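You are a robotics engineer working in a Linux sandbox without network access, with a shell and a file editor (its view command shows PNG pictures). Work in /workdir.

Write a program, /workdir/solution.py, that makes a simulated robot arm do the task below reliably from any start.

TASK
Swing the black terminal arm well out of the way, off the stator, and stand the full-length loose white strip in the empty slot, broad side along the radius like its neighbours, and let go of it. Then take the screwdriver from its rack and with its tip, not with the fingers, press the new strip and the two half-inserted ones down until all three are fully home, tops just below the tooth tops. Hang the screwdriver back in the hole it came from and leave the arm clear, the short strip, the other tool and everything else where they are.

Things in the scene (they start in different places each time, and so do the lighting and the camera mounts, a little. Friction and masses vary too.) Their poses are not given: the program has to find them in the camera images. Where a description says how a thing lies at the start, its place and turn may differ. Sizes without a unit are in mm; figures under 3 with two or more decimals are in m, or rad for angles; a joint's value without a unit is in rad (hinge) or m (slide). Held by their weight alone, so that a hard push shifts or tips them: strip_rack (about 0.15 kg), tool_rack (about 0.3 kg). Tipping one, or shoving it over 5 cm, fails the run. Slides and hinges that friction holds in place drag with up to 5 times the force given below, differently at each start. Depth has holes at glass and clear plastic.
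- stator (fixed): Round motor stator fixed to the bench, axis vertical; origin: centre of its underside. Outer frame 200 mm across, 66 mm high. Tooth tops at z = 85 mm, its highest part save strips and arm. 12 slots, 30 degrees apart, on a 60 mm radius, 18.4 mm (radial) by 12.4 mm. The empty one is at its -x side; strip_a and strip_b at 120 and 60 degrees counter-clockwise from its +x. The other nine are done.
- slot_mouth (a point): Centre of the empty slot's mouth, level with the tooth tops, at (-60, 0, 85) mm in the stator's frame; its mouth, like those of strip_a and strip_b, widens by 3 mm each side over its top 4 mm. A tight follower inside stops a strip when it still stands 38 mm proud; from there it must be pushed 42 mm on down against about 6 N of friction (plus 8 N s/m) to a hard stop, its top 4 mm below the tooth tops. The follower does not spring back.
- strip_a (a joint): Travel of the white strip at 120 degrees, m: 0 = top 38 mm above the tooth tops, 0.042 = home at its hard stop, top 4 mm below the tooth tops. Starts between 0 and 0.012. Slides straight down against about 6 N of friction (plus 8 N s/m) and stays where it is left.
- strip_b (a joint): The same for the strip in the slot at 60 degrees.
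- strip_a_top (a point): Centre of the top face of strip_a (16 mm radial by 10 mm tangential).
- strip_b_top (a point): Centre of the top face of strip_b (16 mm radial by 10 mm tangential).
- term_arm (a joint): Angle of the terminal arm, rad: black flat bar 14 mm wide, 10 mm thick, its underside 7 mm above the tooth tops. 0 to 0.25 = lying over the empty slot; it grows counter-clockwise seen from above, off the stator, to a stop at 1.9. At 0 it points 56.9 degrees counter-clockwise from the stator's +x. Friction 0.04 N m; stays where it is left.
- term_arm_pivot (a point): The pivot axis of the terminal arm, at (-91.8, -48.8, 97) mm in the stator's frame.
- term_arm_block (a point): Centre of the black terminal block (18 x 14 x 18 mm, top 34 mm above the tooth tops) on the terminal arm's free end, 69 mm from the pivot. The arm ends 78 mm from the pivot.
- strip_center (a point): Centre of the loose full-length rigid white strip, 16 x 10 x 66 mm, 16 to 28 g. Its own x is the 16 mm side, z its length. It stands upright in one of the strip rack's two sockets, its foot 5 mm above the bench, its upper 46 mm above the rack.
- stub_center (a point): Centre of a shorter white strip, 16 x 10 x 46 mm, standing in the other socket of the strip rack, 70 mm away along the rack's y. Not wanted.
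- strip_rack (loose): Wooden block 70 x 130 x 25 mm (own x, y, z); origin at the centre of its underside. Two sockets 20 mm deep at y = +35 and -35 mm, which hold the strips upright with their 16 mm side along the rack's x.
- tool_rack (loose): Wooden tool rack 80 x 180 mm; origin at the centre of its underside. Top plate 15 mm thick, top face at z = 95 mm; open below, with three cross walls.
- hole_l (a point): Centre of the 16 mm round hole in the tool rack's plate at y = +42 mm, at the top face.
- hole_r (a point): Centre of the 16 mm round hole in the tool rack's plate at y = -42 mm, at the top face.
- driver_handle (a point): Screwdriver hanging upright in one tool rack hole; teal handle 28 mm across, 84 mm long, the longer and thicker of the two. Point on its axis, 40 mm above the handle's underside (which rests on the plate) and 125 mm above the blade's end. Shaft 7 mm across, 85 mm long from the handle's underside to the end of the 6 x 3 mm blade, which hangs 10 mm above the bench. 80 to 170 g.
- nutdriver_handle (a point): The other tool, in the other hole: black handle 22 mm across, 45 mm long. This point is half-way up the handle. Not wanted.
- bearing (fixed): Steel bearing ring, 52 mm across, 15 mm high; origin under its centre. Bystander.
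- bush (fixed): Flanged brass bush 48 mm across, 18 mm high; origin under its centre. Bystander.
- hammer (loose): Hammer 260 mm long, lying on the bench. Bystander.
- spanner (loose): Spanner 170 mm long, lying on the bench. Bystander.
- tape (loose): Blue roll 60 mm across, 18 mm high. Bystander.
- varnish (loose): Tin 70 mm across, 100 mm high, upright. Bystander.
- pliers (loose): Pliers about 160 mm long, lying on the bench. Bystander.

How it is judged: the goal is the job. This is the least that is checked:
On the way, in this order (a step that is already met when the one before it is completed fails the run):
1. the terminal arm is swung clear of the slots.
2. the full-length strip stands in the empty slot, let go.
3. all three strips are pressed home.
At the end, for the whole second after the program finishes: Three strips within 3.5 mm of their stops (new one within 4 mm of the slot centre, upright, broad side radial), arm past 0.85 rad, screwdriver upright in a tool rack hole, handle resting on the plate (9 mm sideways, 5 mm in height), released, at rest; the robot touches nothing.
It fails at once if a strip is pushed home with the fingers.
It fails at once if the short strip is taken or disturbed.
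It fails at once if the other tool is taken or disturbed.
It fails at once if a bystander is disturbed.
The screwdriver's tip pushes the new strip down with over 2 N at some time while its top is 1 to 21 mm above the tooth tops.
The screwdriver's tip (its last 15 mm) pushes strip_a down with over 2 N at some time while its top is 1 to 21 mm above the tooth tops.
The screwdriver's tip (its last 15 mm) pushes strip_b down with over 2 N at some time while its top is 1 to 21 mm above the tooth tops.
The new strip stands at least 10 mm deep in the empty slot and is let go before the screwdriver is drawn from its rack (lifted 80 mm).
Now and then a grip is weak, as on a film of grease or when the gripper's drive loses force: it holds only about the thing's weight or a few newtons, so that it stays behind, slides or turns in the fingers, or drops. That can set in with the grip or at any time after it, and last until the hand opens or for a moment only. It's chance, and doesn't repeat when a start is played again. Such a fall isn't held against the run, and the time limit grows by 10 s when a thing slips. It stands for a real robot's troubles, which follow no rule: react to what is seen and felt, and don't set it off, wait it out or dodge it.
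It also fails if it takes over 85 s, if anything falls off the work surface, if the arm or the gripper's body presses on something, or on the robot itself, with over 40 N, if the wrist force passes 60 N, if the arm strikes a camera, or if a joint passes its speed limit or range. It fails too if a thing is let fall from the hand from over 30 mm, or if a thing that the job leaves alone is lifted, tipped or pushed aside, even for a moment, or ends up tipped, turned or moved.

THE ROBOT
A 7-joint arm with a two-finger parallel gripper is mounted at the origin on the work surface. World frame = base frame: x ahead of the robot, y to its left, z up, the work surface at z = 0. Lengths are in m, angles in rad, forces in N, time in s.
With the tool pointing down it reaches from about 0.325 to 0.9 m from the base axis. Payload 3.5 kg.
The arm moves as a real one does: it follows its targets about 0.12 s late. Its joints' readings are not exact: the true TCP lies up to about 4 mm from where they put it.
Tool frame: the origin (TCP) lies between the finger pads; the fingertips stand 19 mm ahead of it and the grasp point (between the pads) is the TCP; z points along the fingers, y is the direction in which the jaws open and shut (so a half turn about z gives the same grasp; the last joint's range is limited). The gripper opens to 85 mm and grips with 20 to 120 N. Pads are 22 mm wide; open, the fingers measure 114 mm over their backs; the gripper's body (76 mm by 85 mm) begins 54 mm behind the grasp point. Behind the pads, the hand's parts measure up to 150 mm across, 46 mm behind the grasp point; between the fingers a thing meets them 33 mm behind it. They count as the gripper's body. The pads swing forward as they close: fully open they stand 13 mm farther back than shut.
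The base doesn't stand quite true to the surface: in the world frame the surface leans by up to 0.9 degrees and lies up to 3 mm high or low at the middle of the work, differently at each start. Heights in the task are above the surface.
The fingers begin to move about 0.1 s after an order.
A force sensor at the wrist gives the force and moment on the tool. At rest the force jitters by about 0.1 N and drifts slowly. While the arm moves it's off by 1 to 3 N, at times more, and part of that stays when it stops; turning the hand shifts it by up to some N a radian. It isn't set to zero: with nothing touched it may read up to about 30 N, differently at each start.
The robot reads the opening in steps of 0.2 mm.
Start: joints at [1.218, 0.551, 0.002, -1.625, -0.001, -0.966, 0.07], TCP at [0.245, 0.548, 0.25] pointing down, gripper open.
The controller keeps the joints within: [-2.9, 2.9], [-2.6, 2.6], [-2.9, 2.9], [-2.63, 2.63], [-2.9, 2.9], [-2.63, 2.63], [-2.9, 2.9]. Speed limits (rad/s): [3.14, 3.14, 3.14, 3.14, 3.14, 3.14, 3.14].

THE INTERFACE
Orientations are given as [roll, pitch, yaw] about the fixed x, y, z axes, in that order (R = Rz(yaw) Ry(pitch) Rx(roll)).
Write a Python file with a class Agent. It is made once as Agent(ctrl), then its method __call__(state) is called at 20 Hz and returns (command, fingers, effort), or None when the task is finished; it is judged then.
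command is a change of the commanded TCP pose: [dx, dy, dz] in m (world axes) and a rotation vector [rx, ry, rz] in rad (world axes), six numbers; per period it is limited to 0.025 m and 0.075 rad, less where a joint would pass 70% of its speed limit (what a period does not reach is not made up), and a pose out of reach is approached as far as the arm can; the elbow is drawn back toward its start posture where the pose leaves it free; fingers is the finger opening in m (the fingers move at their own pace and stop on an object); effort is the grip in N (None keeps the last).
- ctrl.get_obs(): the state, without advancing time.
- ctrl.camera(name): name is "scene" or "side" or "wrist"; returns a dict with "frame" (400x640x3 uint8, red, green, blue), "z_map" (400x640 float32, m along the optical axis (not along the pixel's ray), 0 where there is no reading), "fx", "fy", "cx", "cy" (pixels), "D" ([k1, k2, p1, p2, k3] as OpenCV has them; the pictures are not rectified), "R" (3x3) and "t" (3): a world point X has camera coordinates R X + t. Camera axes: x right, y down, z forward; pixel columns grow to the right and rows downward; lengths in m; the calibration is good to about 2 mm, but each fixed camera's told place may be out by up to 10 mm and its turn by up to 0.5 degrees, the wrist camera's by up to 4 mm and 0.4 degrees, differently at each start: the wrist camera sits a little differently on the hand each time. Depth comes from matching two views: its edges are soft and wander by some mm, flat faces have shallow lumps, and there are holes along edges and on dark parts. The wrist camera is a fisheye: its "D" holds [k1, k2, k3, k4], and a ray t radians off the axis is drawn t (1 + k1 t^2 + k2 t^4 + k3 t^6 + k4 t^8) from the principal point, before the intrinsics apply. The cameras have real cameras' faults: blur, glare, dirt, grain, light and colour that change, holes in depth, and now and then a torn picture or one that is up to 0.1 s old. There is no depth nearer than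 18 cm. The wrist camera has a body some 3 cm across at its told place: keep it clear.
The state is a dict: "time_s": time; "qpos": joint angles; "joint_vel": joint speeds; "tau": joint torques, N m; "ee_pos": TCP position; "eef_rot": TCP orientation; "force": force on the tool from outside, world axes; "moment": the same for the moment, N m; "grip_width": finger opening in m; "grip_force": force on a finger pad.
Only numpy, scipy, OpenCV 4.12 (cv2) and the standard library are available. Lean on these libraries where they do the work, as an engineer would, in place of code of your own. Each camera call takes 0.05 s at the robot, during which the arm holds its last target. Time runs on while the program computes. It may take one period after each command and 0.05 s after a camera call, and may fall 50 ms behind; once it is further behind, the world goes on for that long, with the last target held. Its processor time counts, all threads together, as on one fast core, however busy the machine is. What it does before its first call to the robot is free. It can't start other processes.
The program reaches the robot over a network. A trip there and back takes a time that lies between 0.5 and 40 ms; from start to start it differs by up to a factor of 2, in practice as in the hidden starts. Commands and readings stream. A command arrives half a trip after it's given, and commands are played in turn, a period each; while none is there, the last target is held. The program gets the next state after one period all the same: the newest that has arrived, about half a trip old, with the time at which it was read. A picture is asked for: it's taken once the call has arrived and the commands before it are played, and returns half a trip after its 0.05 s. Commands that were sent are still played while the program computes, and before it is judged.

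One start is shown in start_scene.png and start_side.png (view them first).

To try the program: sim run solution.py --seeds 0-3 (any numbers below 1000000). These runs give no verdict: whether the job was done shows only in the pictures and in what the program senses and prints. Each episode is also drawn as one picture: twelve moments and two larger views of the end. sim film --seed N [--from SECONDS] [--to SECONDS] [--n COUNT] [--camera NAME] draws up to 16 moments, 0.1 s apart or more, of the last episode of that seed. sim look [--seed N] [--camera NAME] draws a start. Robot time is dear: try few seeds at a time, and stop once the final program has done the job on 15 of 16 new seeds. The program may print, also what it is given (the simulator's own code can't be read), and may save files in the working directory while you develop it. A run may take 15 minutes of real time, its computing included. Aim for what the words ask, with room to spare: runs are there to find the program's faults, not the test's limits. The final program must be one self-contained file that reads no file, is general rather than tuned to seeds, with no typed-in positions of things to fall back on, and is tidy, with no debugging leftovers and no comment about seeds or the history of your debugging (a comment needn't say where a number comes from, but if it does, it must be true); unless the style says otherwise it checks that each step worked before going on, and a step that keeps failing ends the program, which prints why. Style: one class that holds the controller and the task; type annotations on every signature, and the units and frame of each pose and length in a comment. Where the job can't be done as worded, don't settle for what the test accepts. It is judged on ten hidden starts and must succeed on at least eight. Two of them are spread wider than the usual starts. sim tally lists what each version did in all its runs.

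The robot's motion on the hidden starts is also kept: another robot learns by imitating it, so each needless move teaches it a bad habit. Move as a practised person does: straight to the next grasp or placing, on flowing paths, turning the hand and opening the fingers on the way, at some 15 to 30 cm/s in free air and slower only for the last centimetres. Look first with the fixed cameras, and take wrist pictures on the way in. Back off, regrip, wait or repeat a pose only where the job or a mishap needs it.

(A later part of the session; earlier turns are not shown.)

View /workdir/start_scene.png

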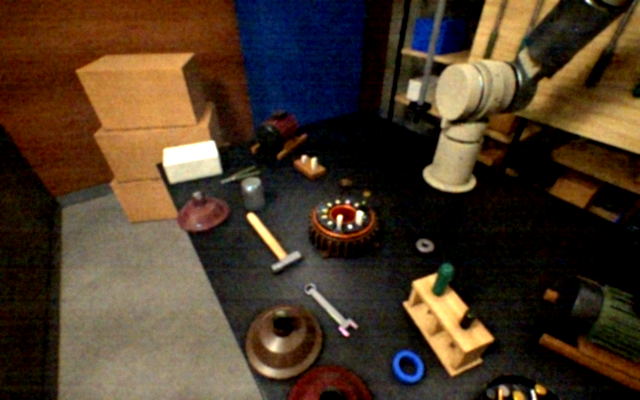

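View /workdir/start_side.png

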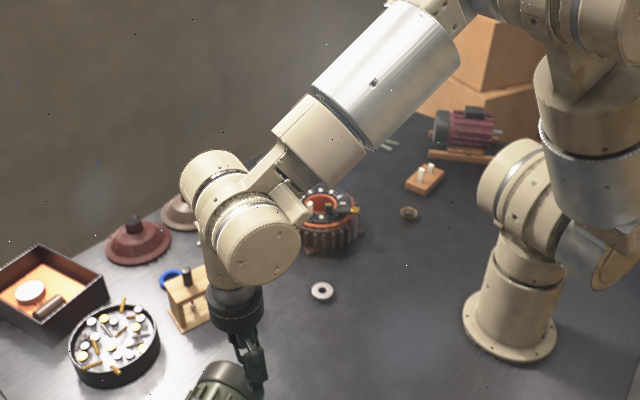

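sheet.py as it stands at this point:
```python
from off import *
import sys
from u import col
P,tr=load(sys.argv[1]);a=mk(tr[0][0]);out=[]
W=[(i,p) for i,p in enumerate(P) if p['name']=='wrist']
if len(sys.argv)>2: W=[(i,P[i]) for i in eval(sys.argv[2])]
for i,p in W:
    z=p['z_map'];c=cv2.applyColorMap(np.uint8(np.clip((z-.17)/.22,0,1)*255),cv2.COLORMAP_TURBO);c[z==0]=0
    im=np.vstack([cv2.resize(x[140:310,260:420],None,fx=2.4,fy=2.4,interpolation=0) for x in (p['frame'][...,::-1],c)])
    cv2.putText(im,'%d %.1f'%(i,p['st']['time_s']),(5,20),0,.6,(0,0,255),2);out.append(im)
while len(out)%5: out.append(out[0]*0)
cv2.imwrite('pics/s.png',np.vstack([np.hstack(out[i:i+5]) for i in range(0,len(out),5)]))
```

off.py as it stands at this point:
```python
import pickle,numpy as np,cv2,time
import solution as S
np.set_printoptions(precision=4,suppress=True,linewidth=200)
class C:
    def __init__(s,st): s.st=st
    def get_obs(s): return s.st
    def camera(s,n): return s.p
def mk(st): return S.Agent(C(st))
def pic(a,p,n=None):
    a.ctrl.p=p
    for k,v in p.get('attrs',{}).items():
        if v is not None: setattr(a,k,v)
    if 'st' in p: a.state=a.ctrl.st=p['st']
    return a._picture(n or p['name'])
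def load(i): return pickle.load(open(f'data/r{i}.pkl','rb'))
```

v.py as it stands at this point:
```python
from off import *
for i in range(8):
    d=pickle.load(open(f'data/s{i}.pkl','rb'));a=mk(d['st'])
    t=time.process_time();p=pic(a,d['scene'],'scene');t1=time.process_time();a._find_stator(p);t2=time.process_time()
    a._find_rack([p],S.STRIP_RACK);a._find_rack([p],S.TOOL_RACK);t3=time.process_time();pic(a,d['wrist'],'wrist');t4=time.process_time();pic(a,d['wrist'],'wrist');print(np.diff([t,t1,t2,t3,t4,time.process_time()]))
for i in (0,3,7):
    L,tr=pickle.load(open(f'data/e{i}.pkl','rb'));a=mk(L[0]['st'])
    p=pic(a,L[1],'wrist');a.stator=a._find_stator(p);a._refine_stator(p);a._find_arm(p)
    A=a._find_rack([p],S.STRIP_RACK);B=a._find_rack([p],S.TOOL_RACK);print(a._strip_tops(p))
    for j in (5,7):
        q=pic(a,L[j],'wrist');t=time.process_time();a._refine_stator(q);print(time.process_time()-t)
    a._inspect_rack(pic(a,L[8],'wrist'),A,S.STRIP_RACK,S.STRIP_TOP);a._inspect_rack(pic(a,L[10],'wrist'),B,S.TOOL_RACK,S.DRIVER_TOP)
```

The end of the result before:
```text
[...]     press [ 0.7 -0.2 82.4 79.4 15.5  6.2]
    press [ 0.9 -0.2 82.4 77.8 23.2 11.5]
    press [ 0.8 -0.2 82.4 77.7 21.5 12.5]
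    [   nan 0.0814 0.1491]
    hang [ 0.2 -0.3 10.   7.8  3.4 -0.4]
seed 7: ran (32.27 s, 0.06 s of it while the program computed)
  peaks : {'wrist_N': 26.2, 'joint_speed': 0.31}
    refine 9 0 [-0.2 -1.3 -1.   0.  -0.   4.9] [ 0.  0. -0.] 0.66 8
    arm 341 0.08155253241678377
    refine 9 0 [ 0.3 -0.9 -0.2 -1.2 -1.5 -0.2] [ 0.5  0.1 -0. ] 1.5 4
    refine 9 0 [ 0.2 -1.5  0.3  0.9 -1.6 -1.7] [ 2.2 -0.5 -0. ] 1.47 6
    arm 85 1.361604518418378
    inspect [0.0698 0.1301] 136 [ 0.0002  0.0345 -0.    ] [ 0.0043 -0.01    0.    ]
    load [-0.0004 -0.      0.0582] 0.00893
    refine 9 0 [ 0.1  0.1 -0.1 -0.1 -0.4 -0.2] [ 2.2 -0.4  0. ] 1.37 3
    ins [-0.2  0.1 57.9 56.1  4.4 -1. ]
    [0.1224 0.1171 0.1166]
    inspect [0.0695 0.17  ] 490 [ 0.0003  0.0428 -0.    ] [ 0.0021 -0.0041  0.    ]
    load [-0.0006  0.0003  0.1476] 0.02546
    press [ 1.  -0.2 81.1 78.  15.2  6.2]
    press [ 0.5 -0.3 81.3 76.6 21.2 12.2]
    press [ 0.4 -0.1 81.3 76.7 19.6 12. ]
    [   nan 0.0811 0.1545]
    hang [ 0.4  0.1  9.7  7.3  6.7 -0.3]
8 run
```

```bash
cd /workdir; python3 trk.py 5 10 33; python3 sheet.py 5 "[6,7,8,9,10,11,12,13,14,4]"; mkdir -p keep; cp data/r5.pkl data/r905.pkl; cp data/r2.pkl data/r902.pkl; df -h . | tail -1; du -sh data
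```

View /workdir/pics/d.png

View /workdir/pics/s.png

```text
(np.float64(0.00027901330936517214), np.float64(0.13499999999999995))
/dev/vda        252G  2.5G   79G   4% /
408M	data
```

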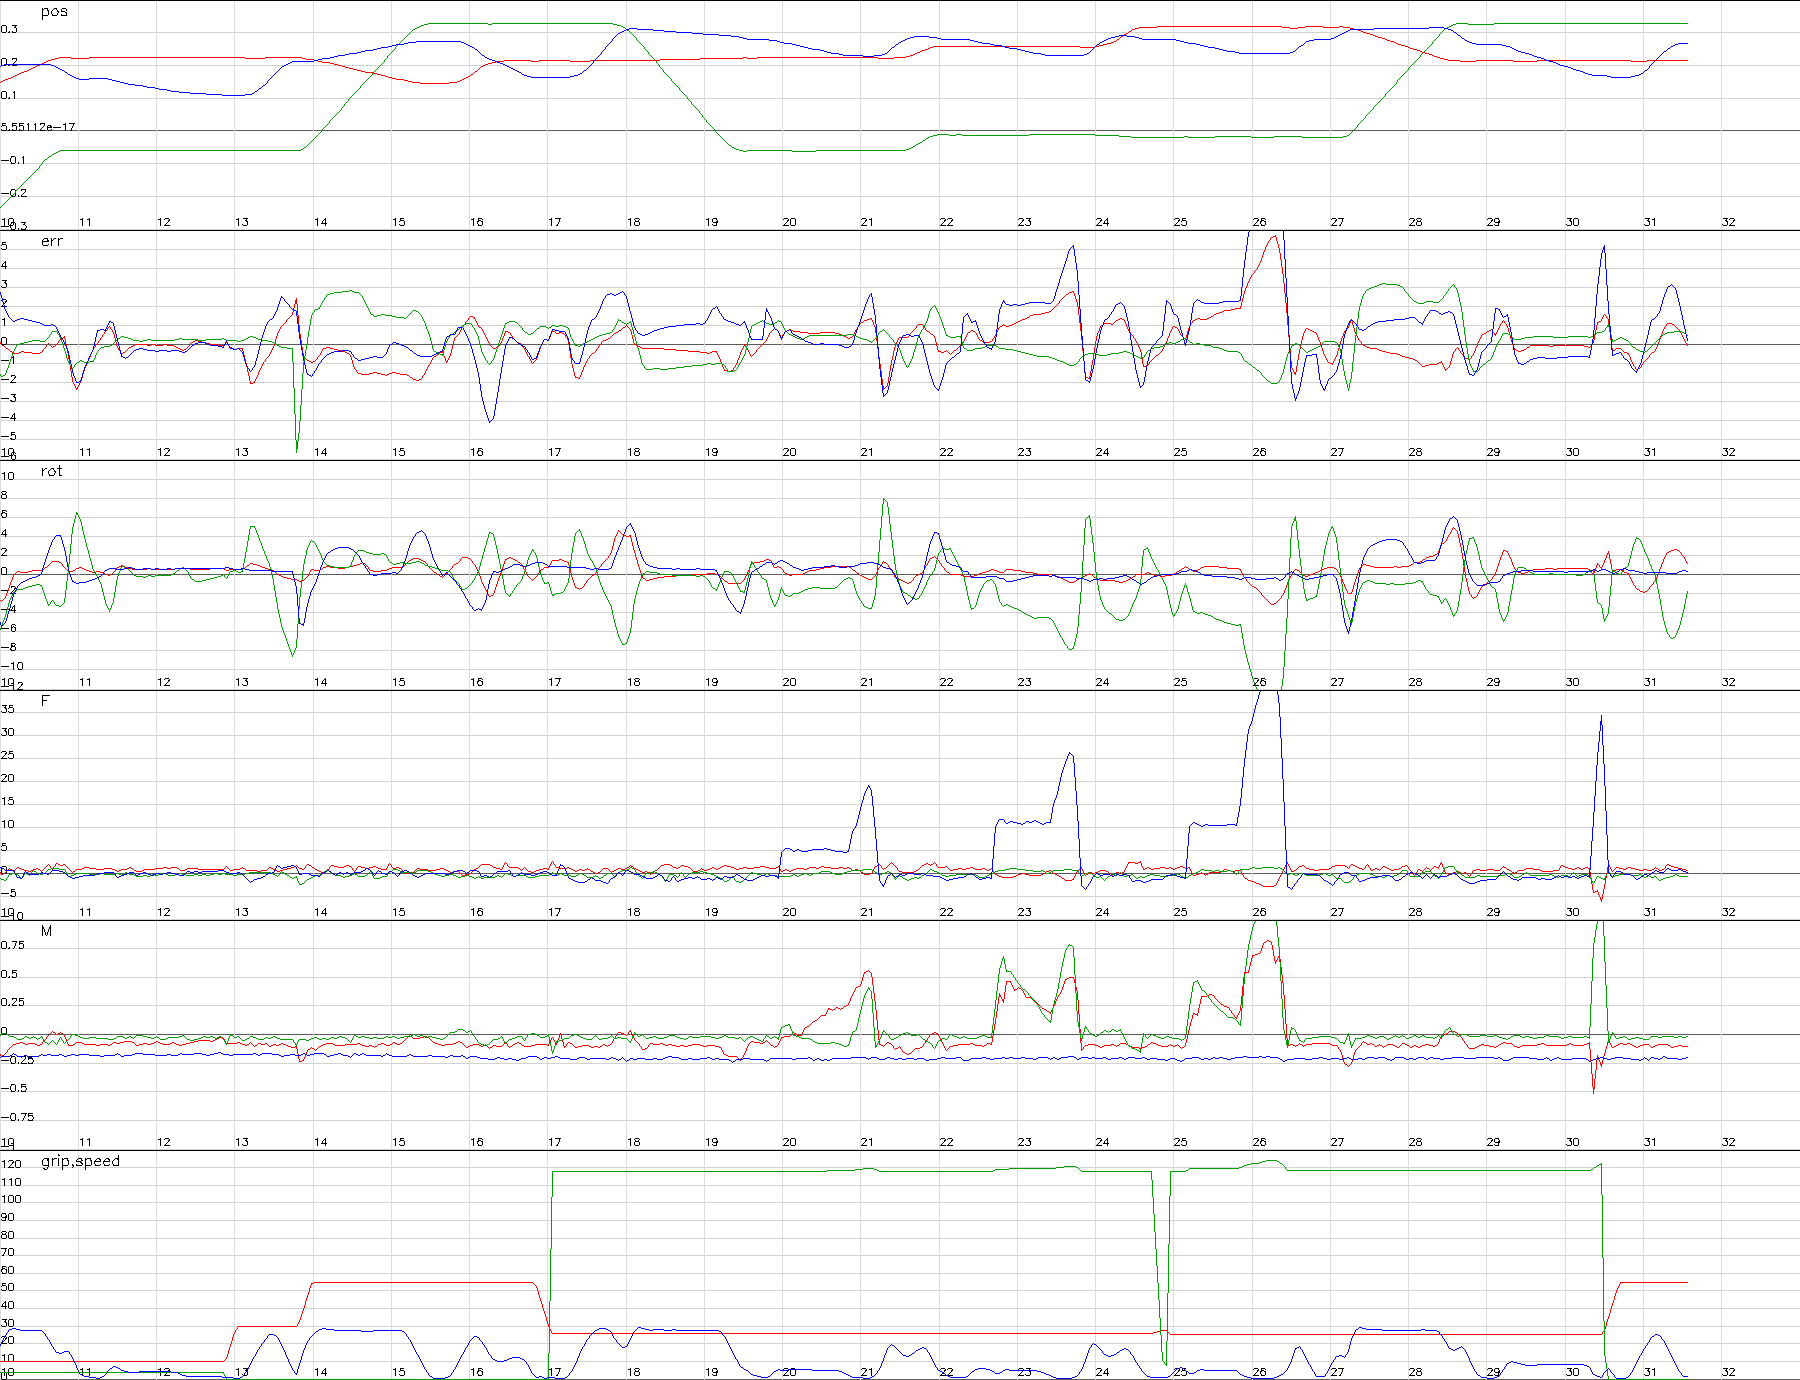

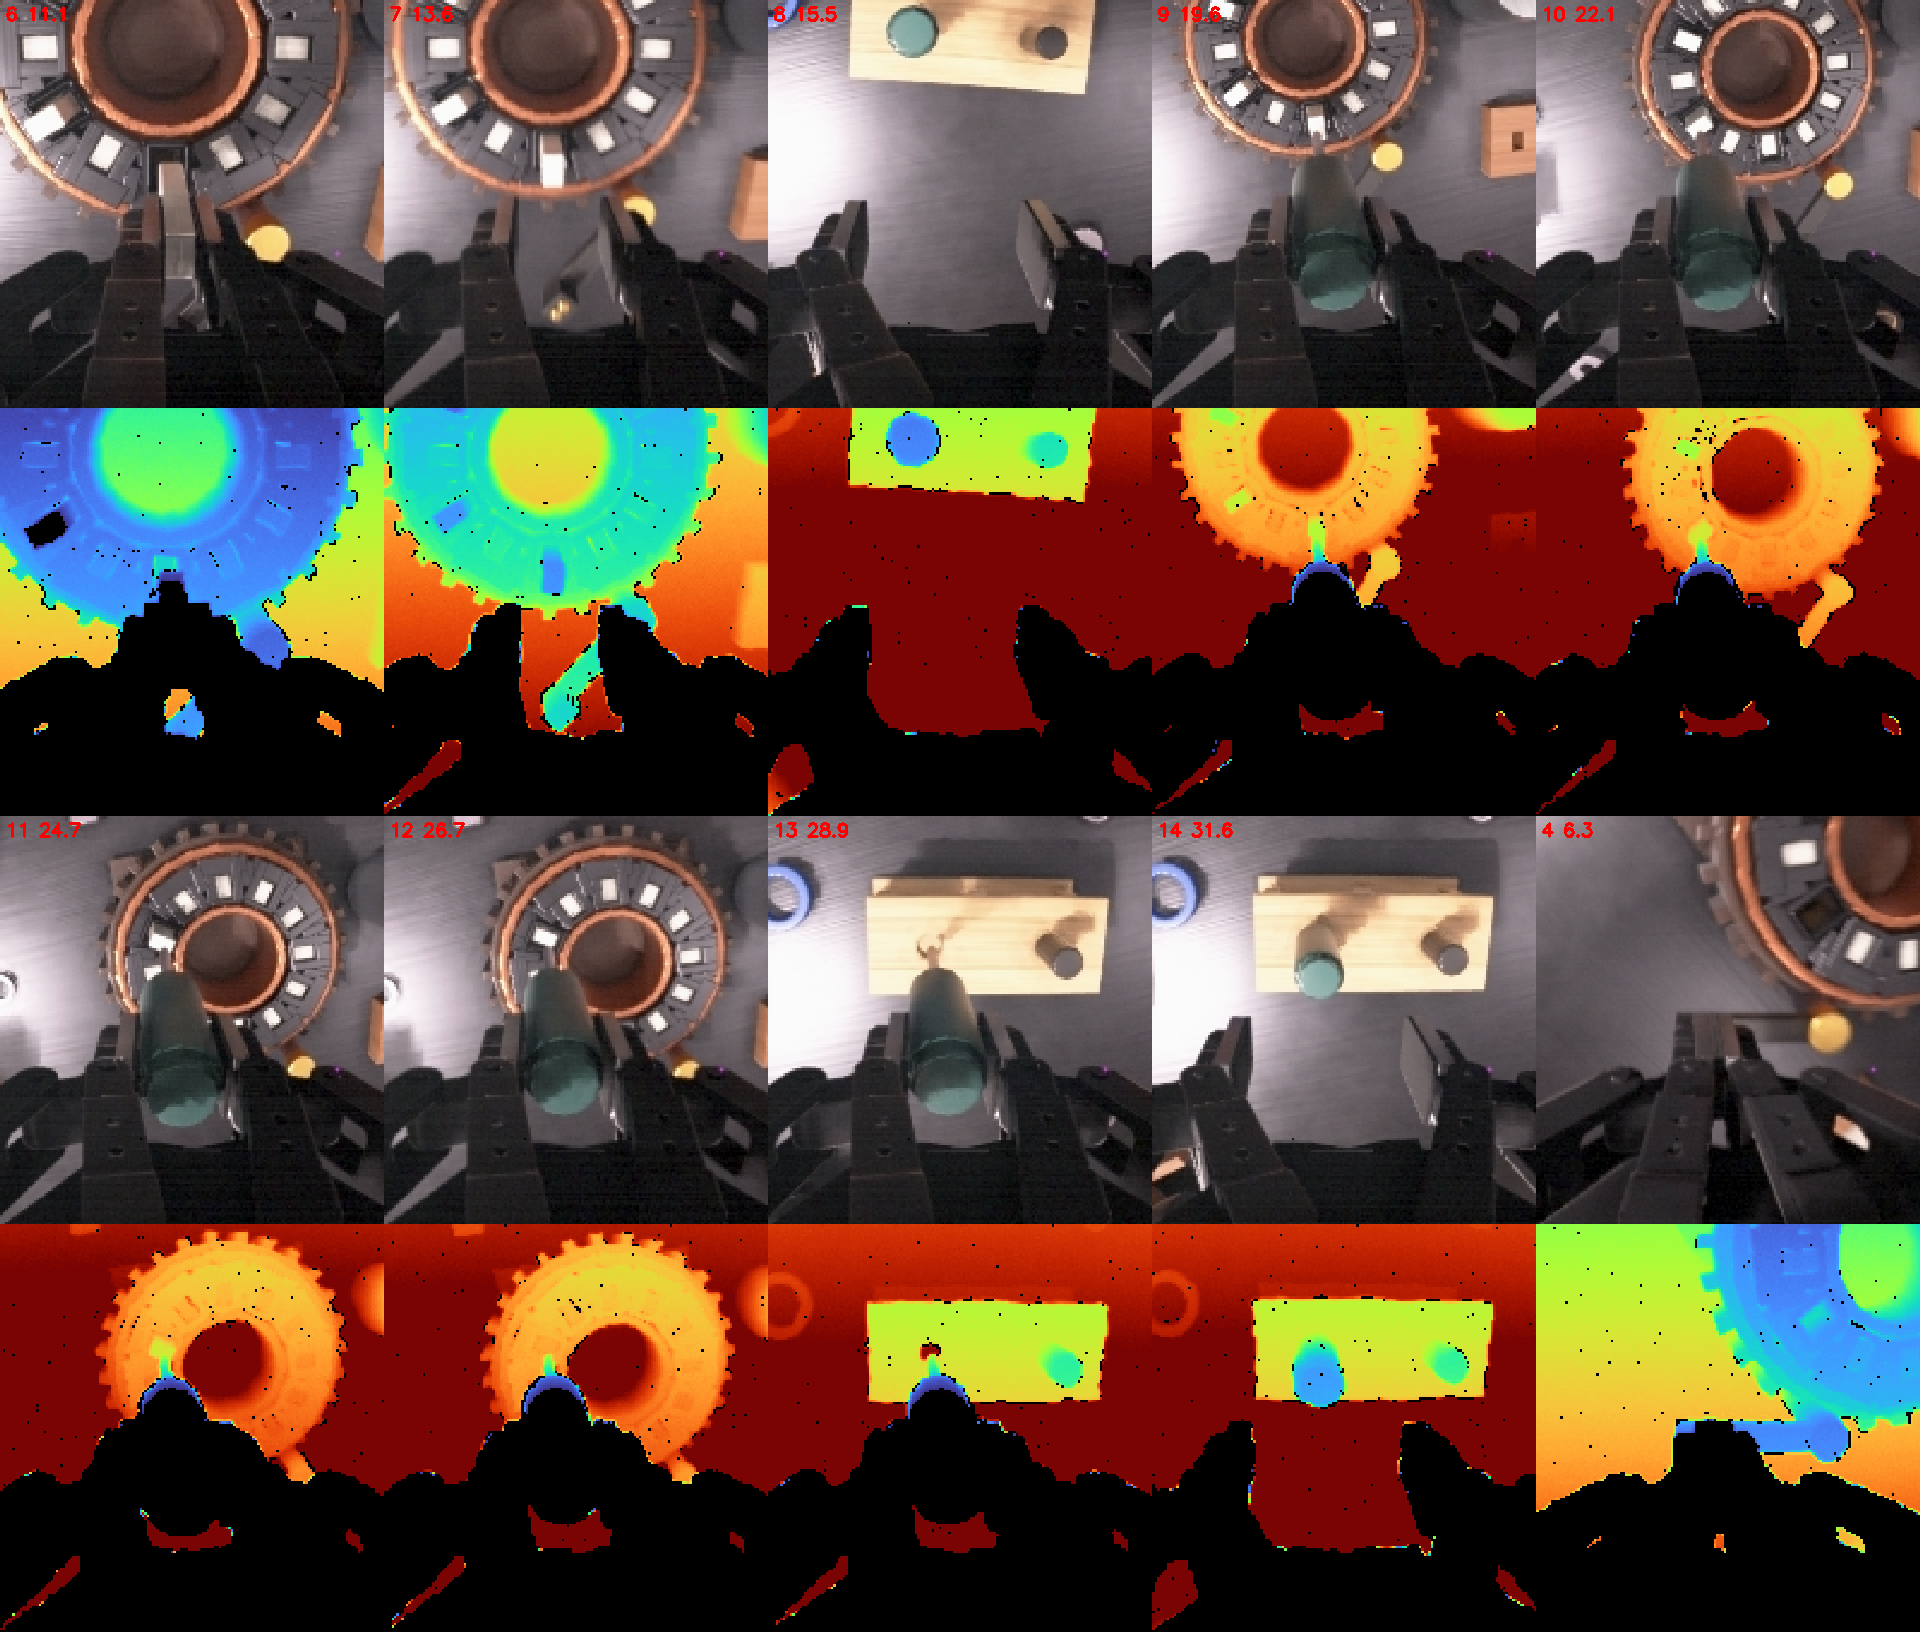

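```bash
cd /workdir; cat > dips.py <<'E'
from off import *
import sys
for i in eval(sys.argv[1]):
    P,tr=load(i);held=False;ev=[]
    for st,T,o,l in tr:
        if o>0: held=False
        elif st['grip_force']>1 and st['grip_width']>.004: held=True
        if held and st['grip_force']<35: ev.append((round(st['time_s'],2),round(st['grip_force'],1),round(st['grip_width']*1000,1)))
    if len(ev)>0: print(i,len(ev),ev[:8],ev[-4:])
E
python3 dips.py "range(8)"; python3 trk.py 2 16 32
cat > v.py <<'E'
from off import *
im=np.full((1500,1800,3),255,np.uint8)
for k,(i,js) in enumerate(((0,[6,9,12]),(1,[6,9,12]),(2,[6,9,12]),(3,[6,9,12]),(5,[6,9,12]),(6,[6,9,12]))):
    P,tr=load(i);a=mk(tr[0][0])
    for r,j in enumerate(js):
        p=pic(a,P[j]);X=a._at(a.mount@a.mount_error,(a.rays['wrist']*p['z_map'][...,None])[p['z_map']>0])
        f=lambda x,z:(int(k*300+150+x*4000),int(r*500+(z-.04)*3700))
        l=a.load
        for w,z0,z1 in ([(.008,0,.03)] if r==0 else [(.0035,0,.085),(.014,.085,.11)]):
            cv2.polylines(im,[np.int32([f(*a._at(l,[x,0,z])[[0,2]]) for x,z in((w,z0),(w,z1),(-w,z1),(-w,z0))])],1,(0,0,0))
        for x,y,z in X[(abs(X[:,1])<.009)&(abs(X[:,0])<.035)&(X[:,2]<.172)]: cv2.circle(im,f(x,z),2 if abs(y)<.002 else 1,(0,0,255) if abs(y)<.002 else (255,150,0),-1)
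cv2.imwrite('pics/s.png',im)
E
python3 v.py
```

View /workdir/pics/d.png

View /workdir/pics/s.png

```text
2 4 [(21.26, 16.6, 27.6), (21.31, 12.2, 27.6), (21.36, 12.0, 27.6), (21.41, 11.8, 27.6)] [(21.26, 16.6, 27.6), (21.31, 12.2, 27.6), (21.36, 12.0, 27.6), (21.41, 11.8, 27.6)]
5 69 [(9.32, 15.7, 9.7), (9.38, 4.9, 9.9), (9.43, 3.8, 9.9), (9.47, 3.7, 9.9), (9.53, 3.6, 9.9), (9.57, 3.6, 9.9), (9.62, 3.6, 9.9), (9.68, 3.6, 9.9)] [(12.65, 3.6, 9.9), (12.7, 3.6, 9.9), (24.85, 10.4, 27.7), (24.9, 7.7, 27.7)]
(np.float64(0.0002472385707875403), np.float64(0.13499999999999995))
```

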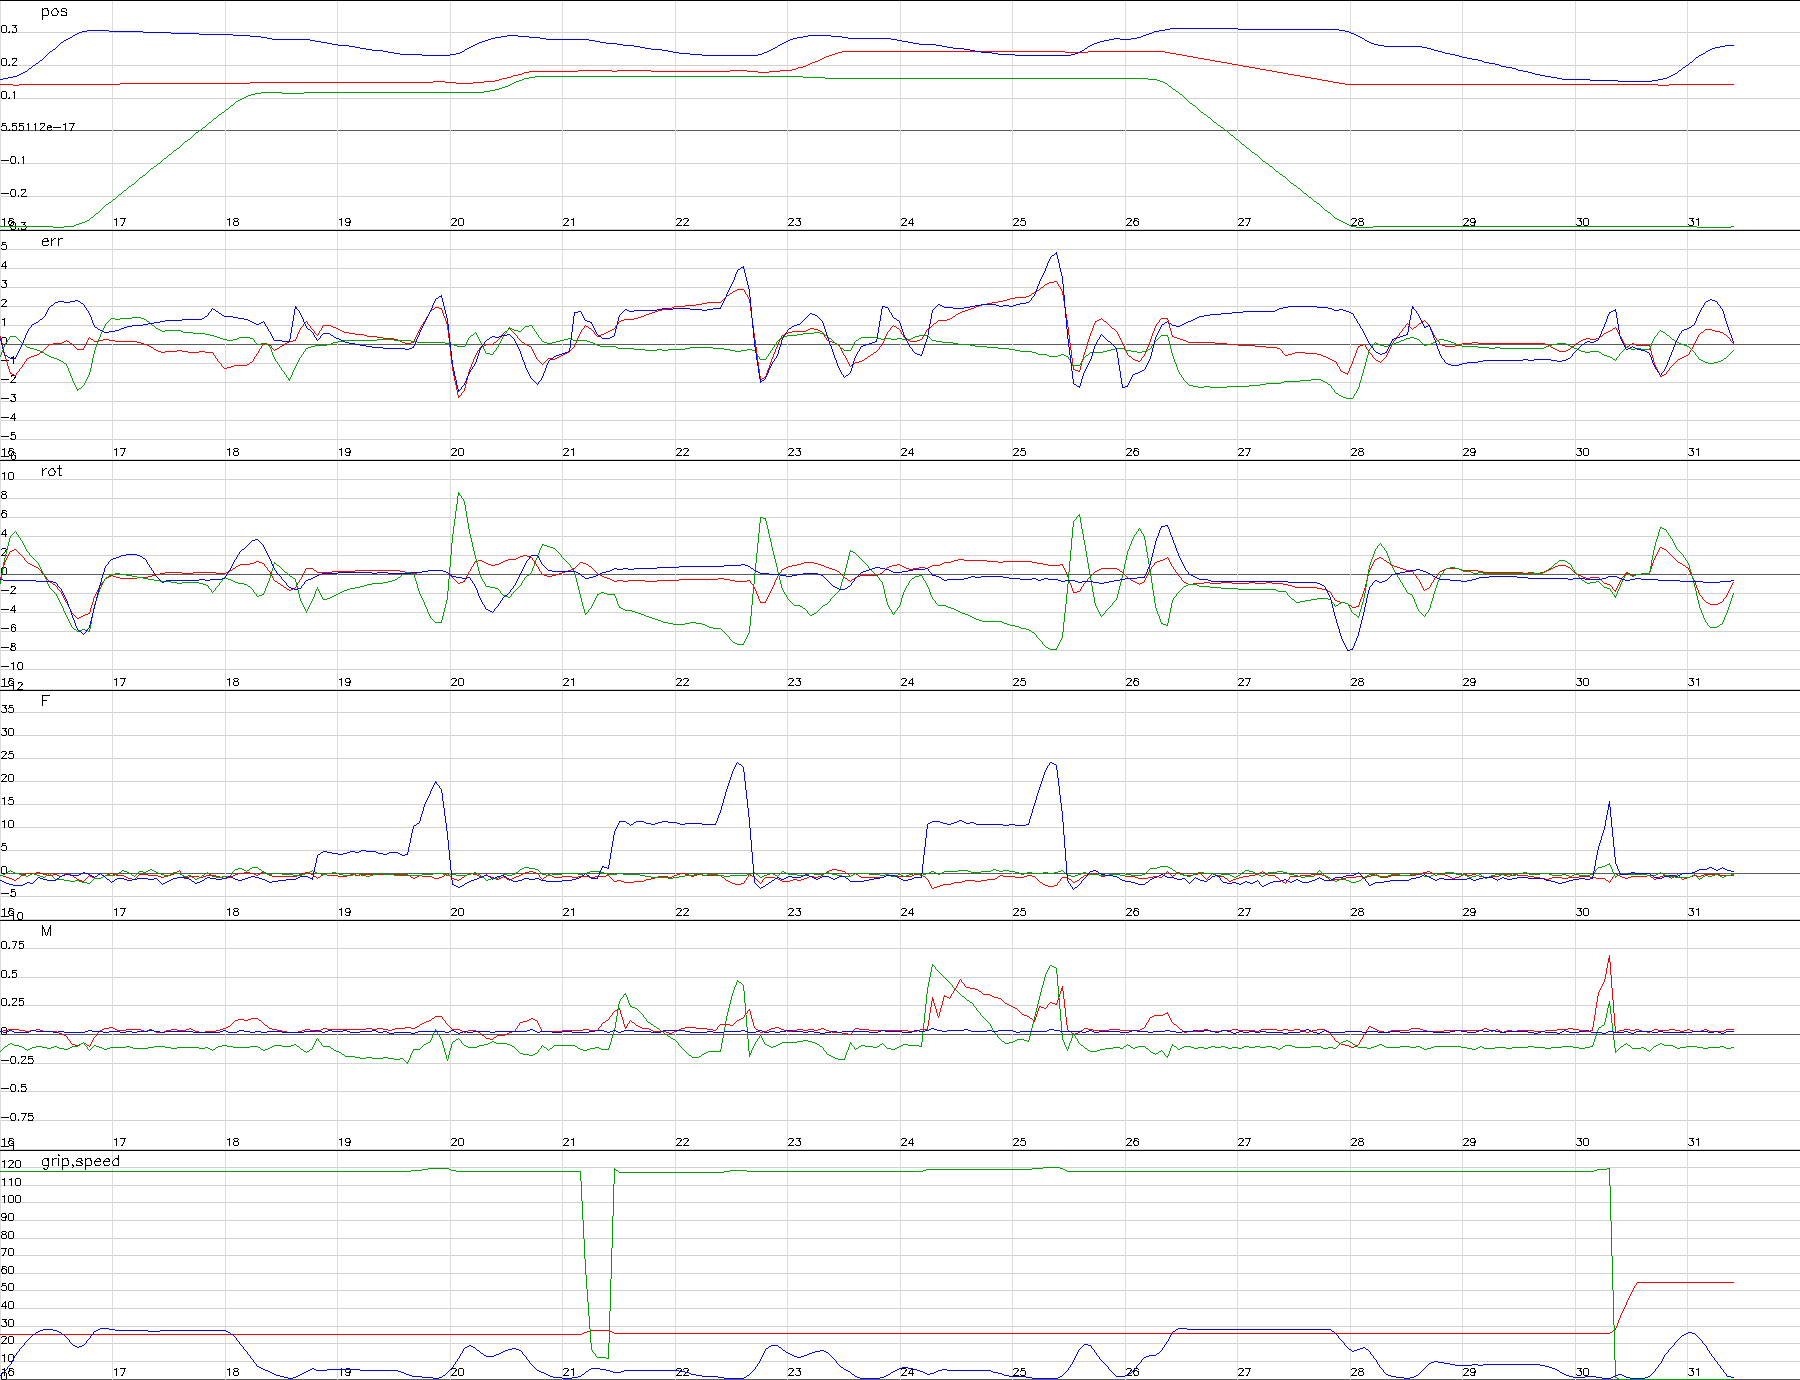

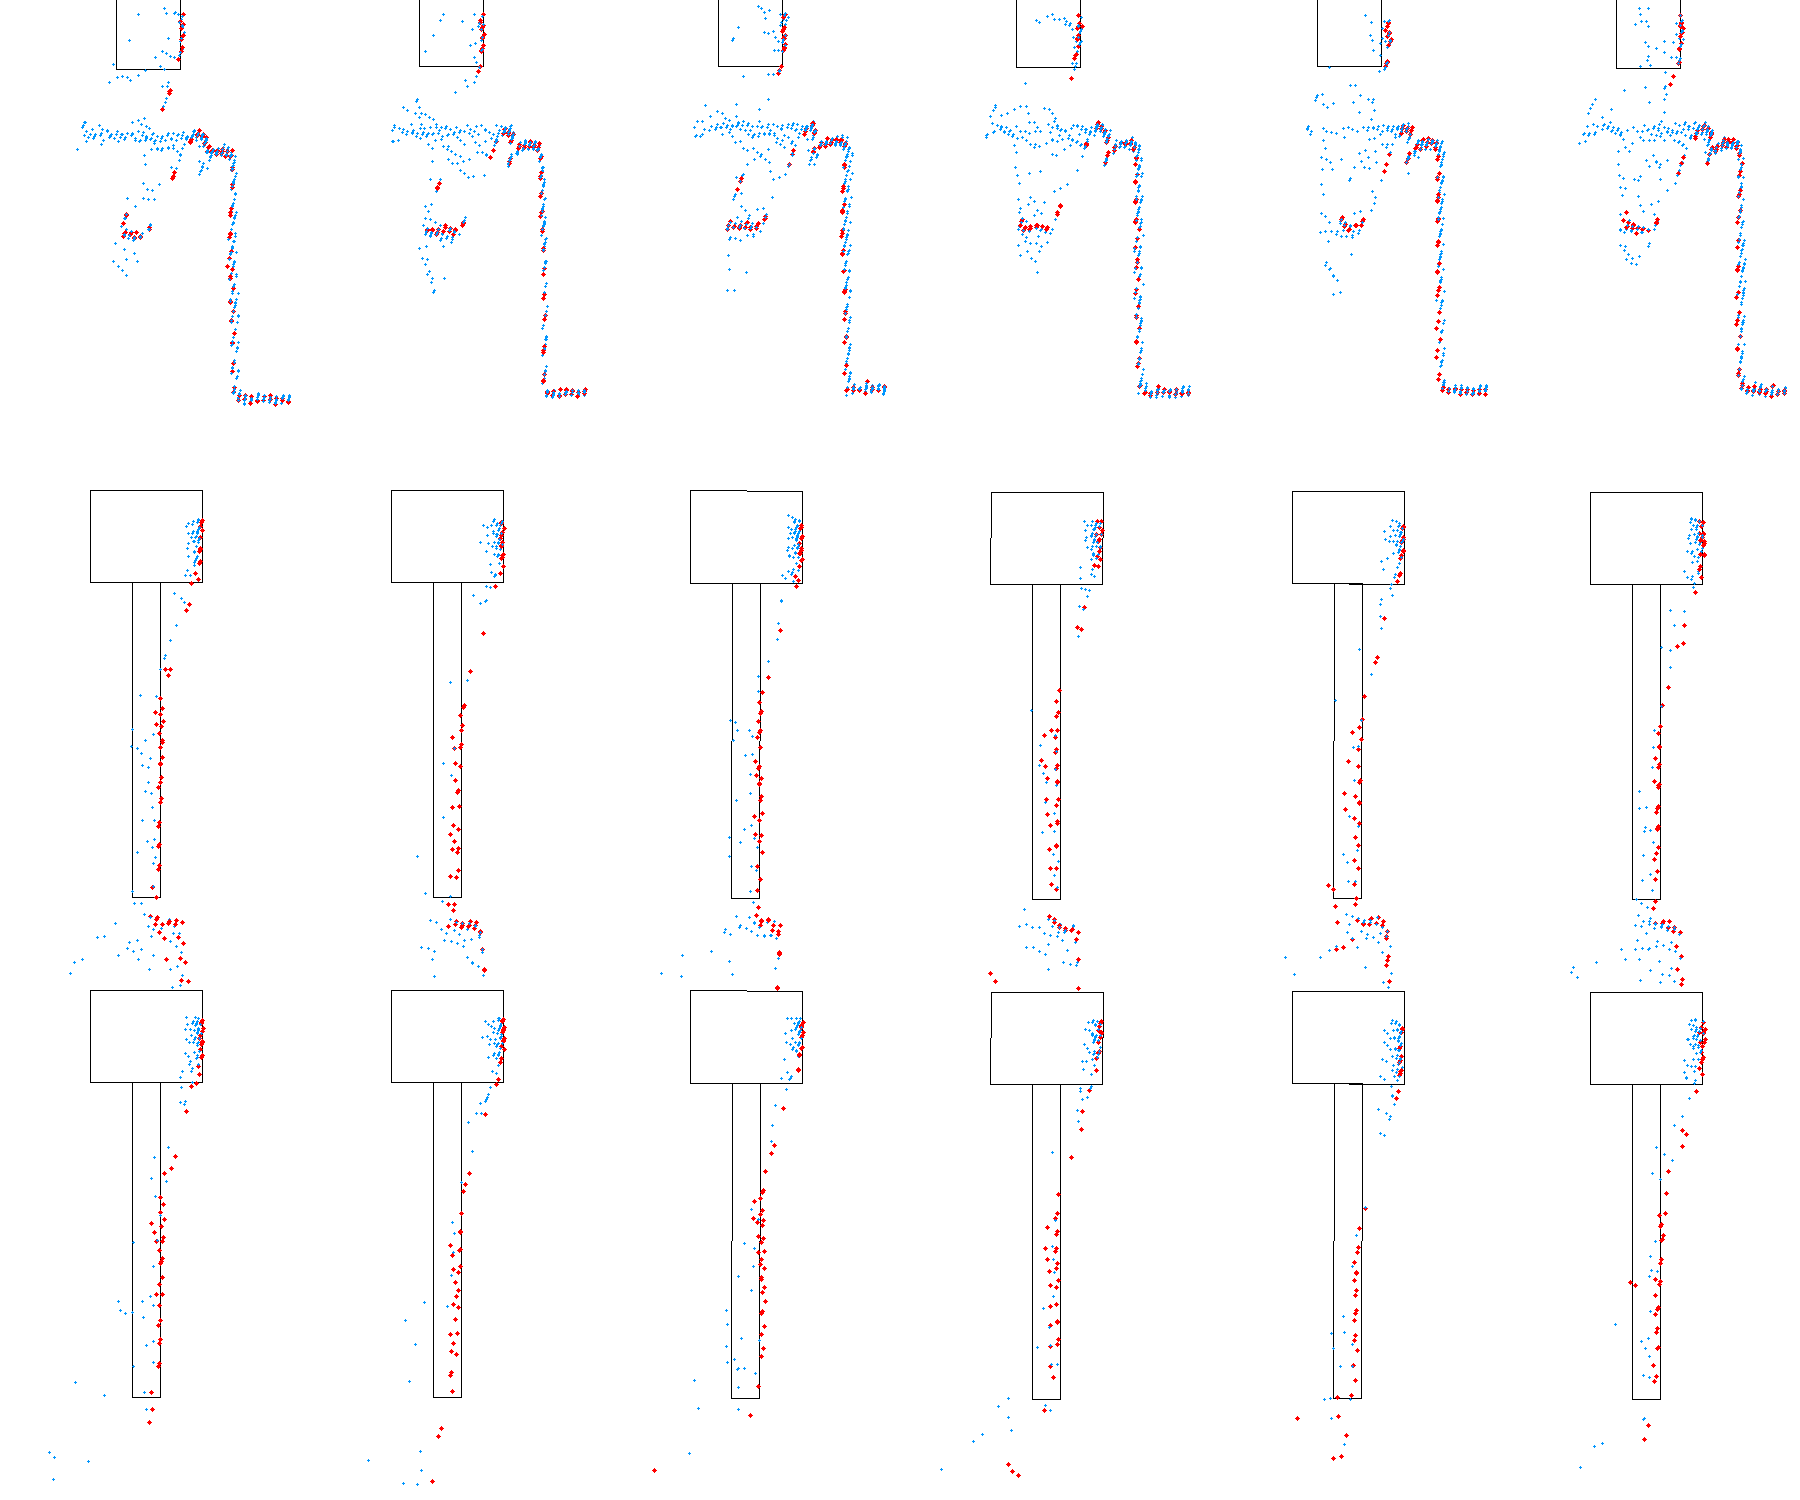

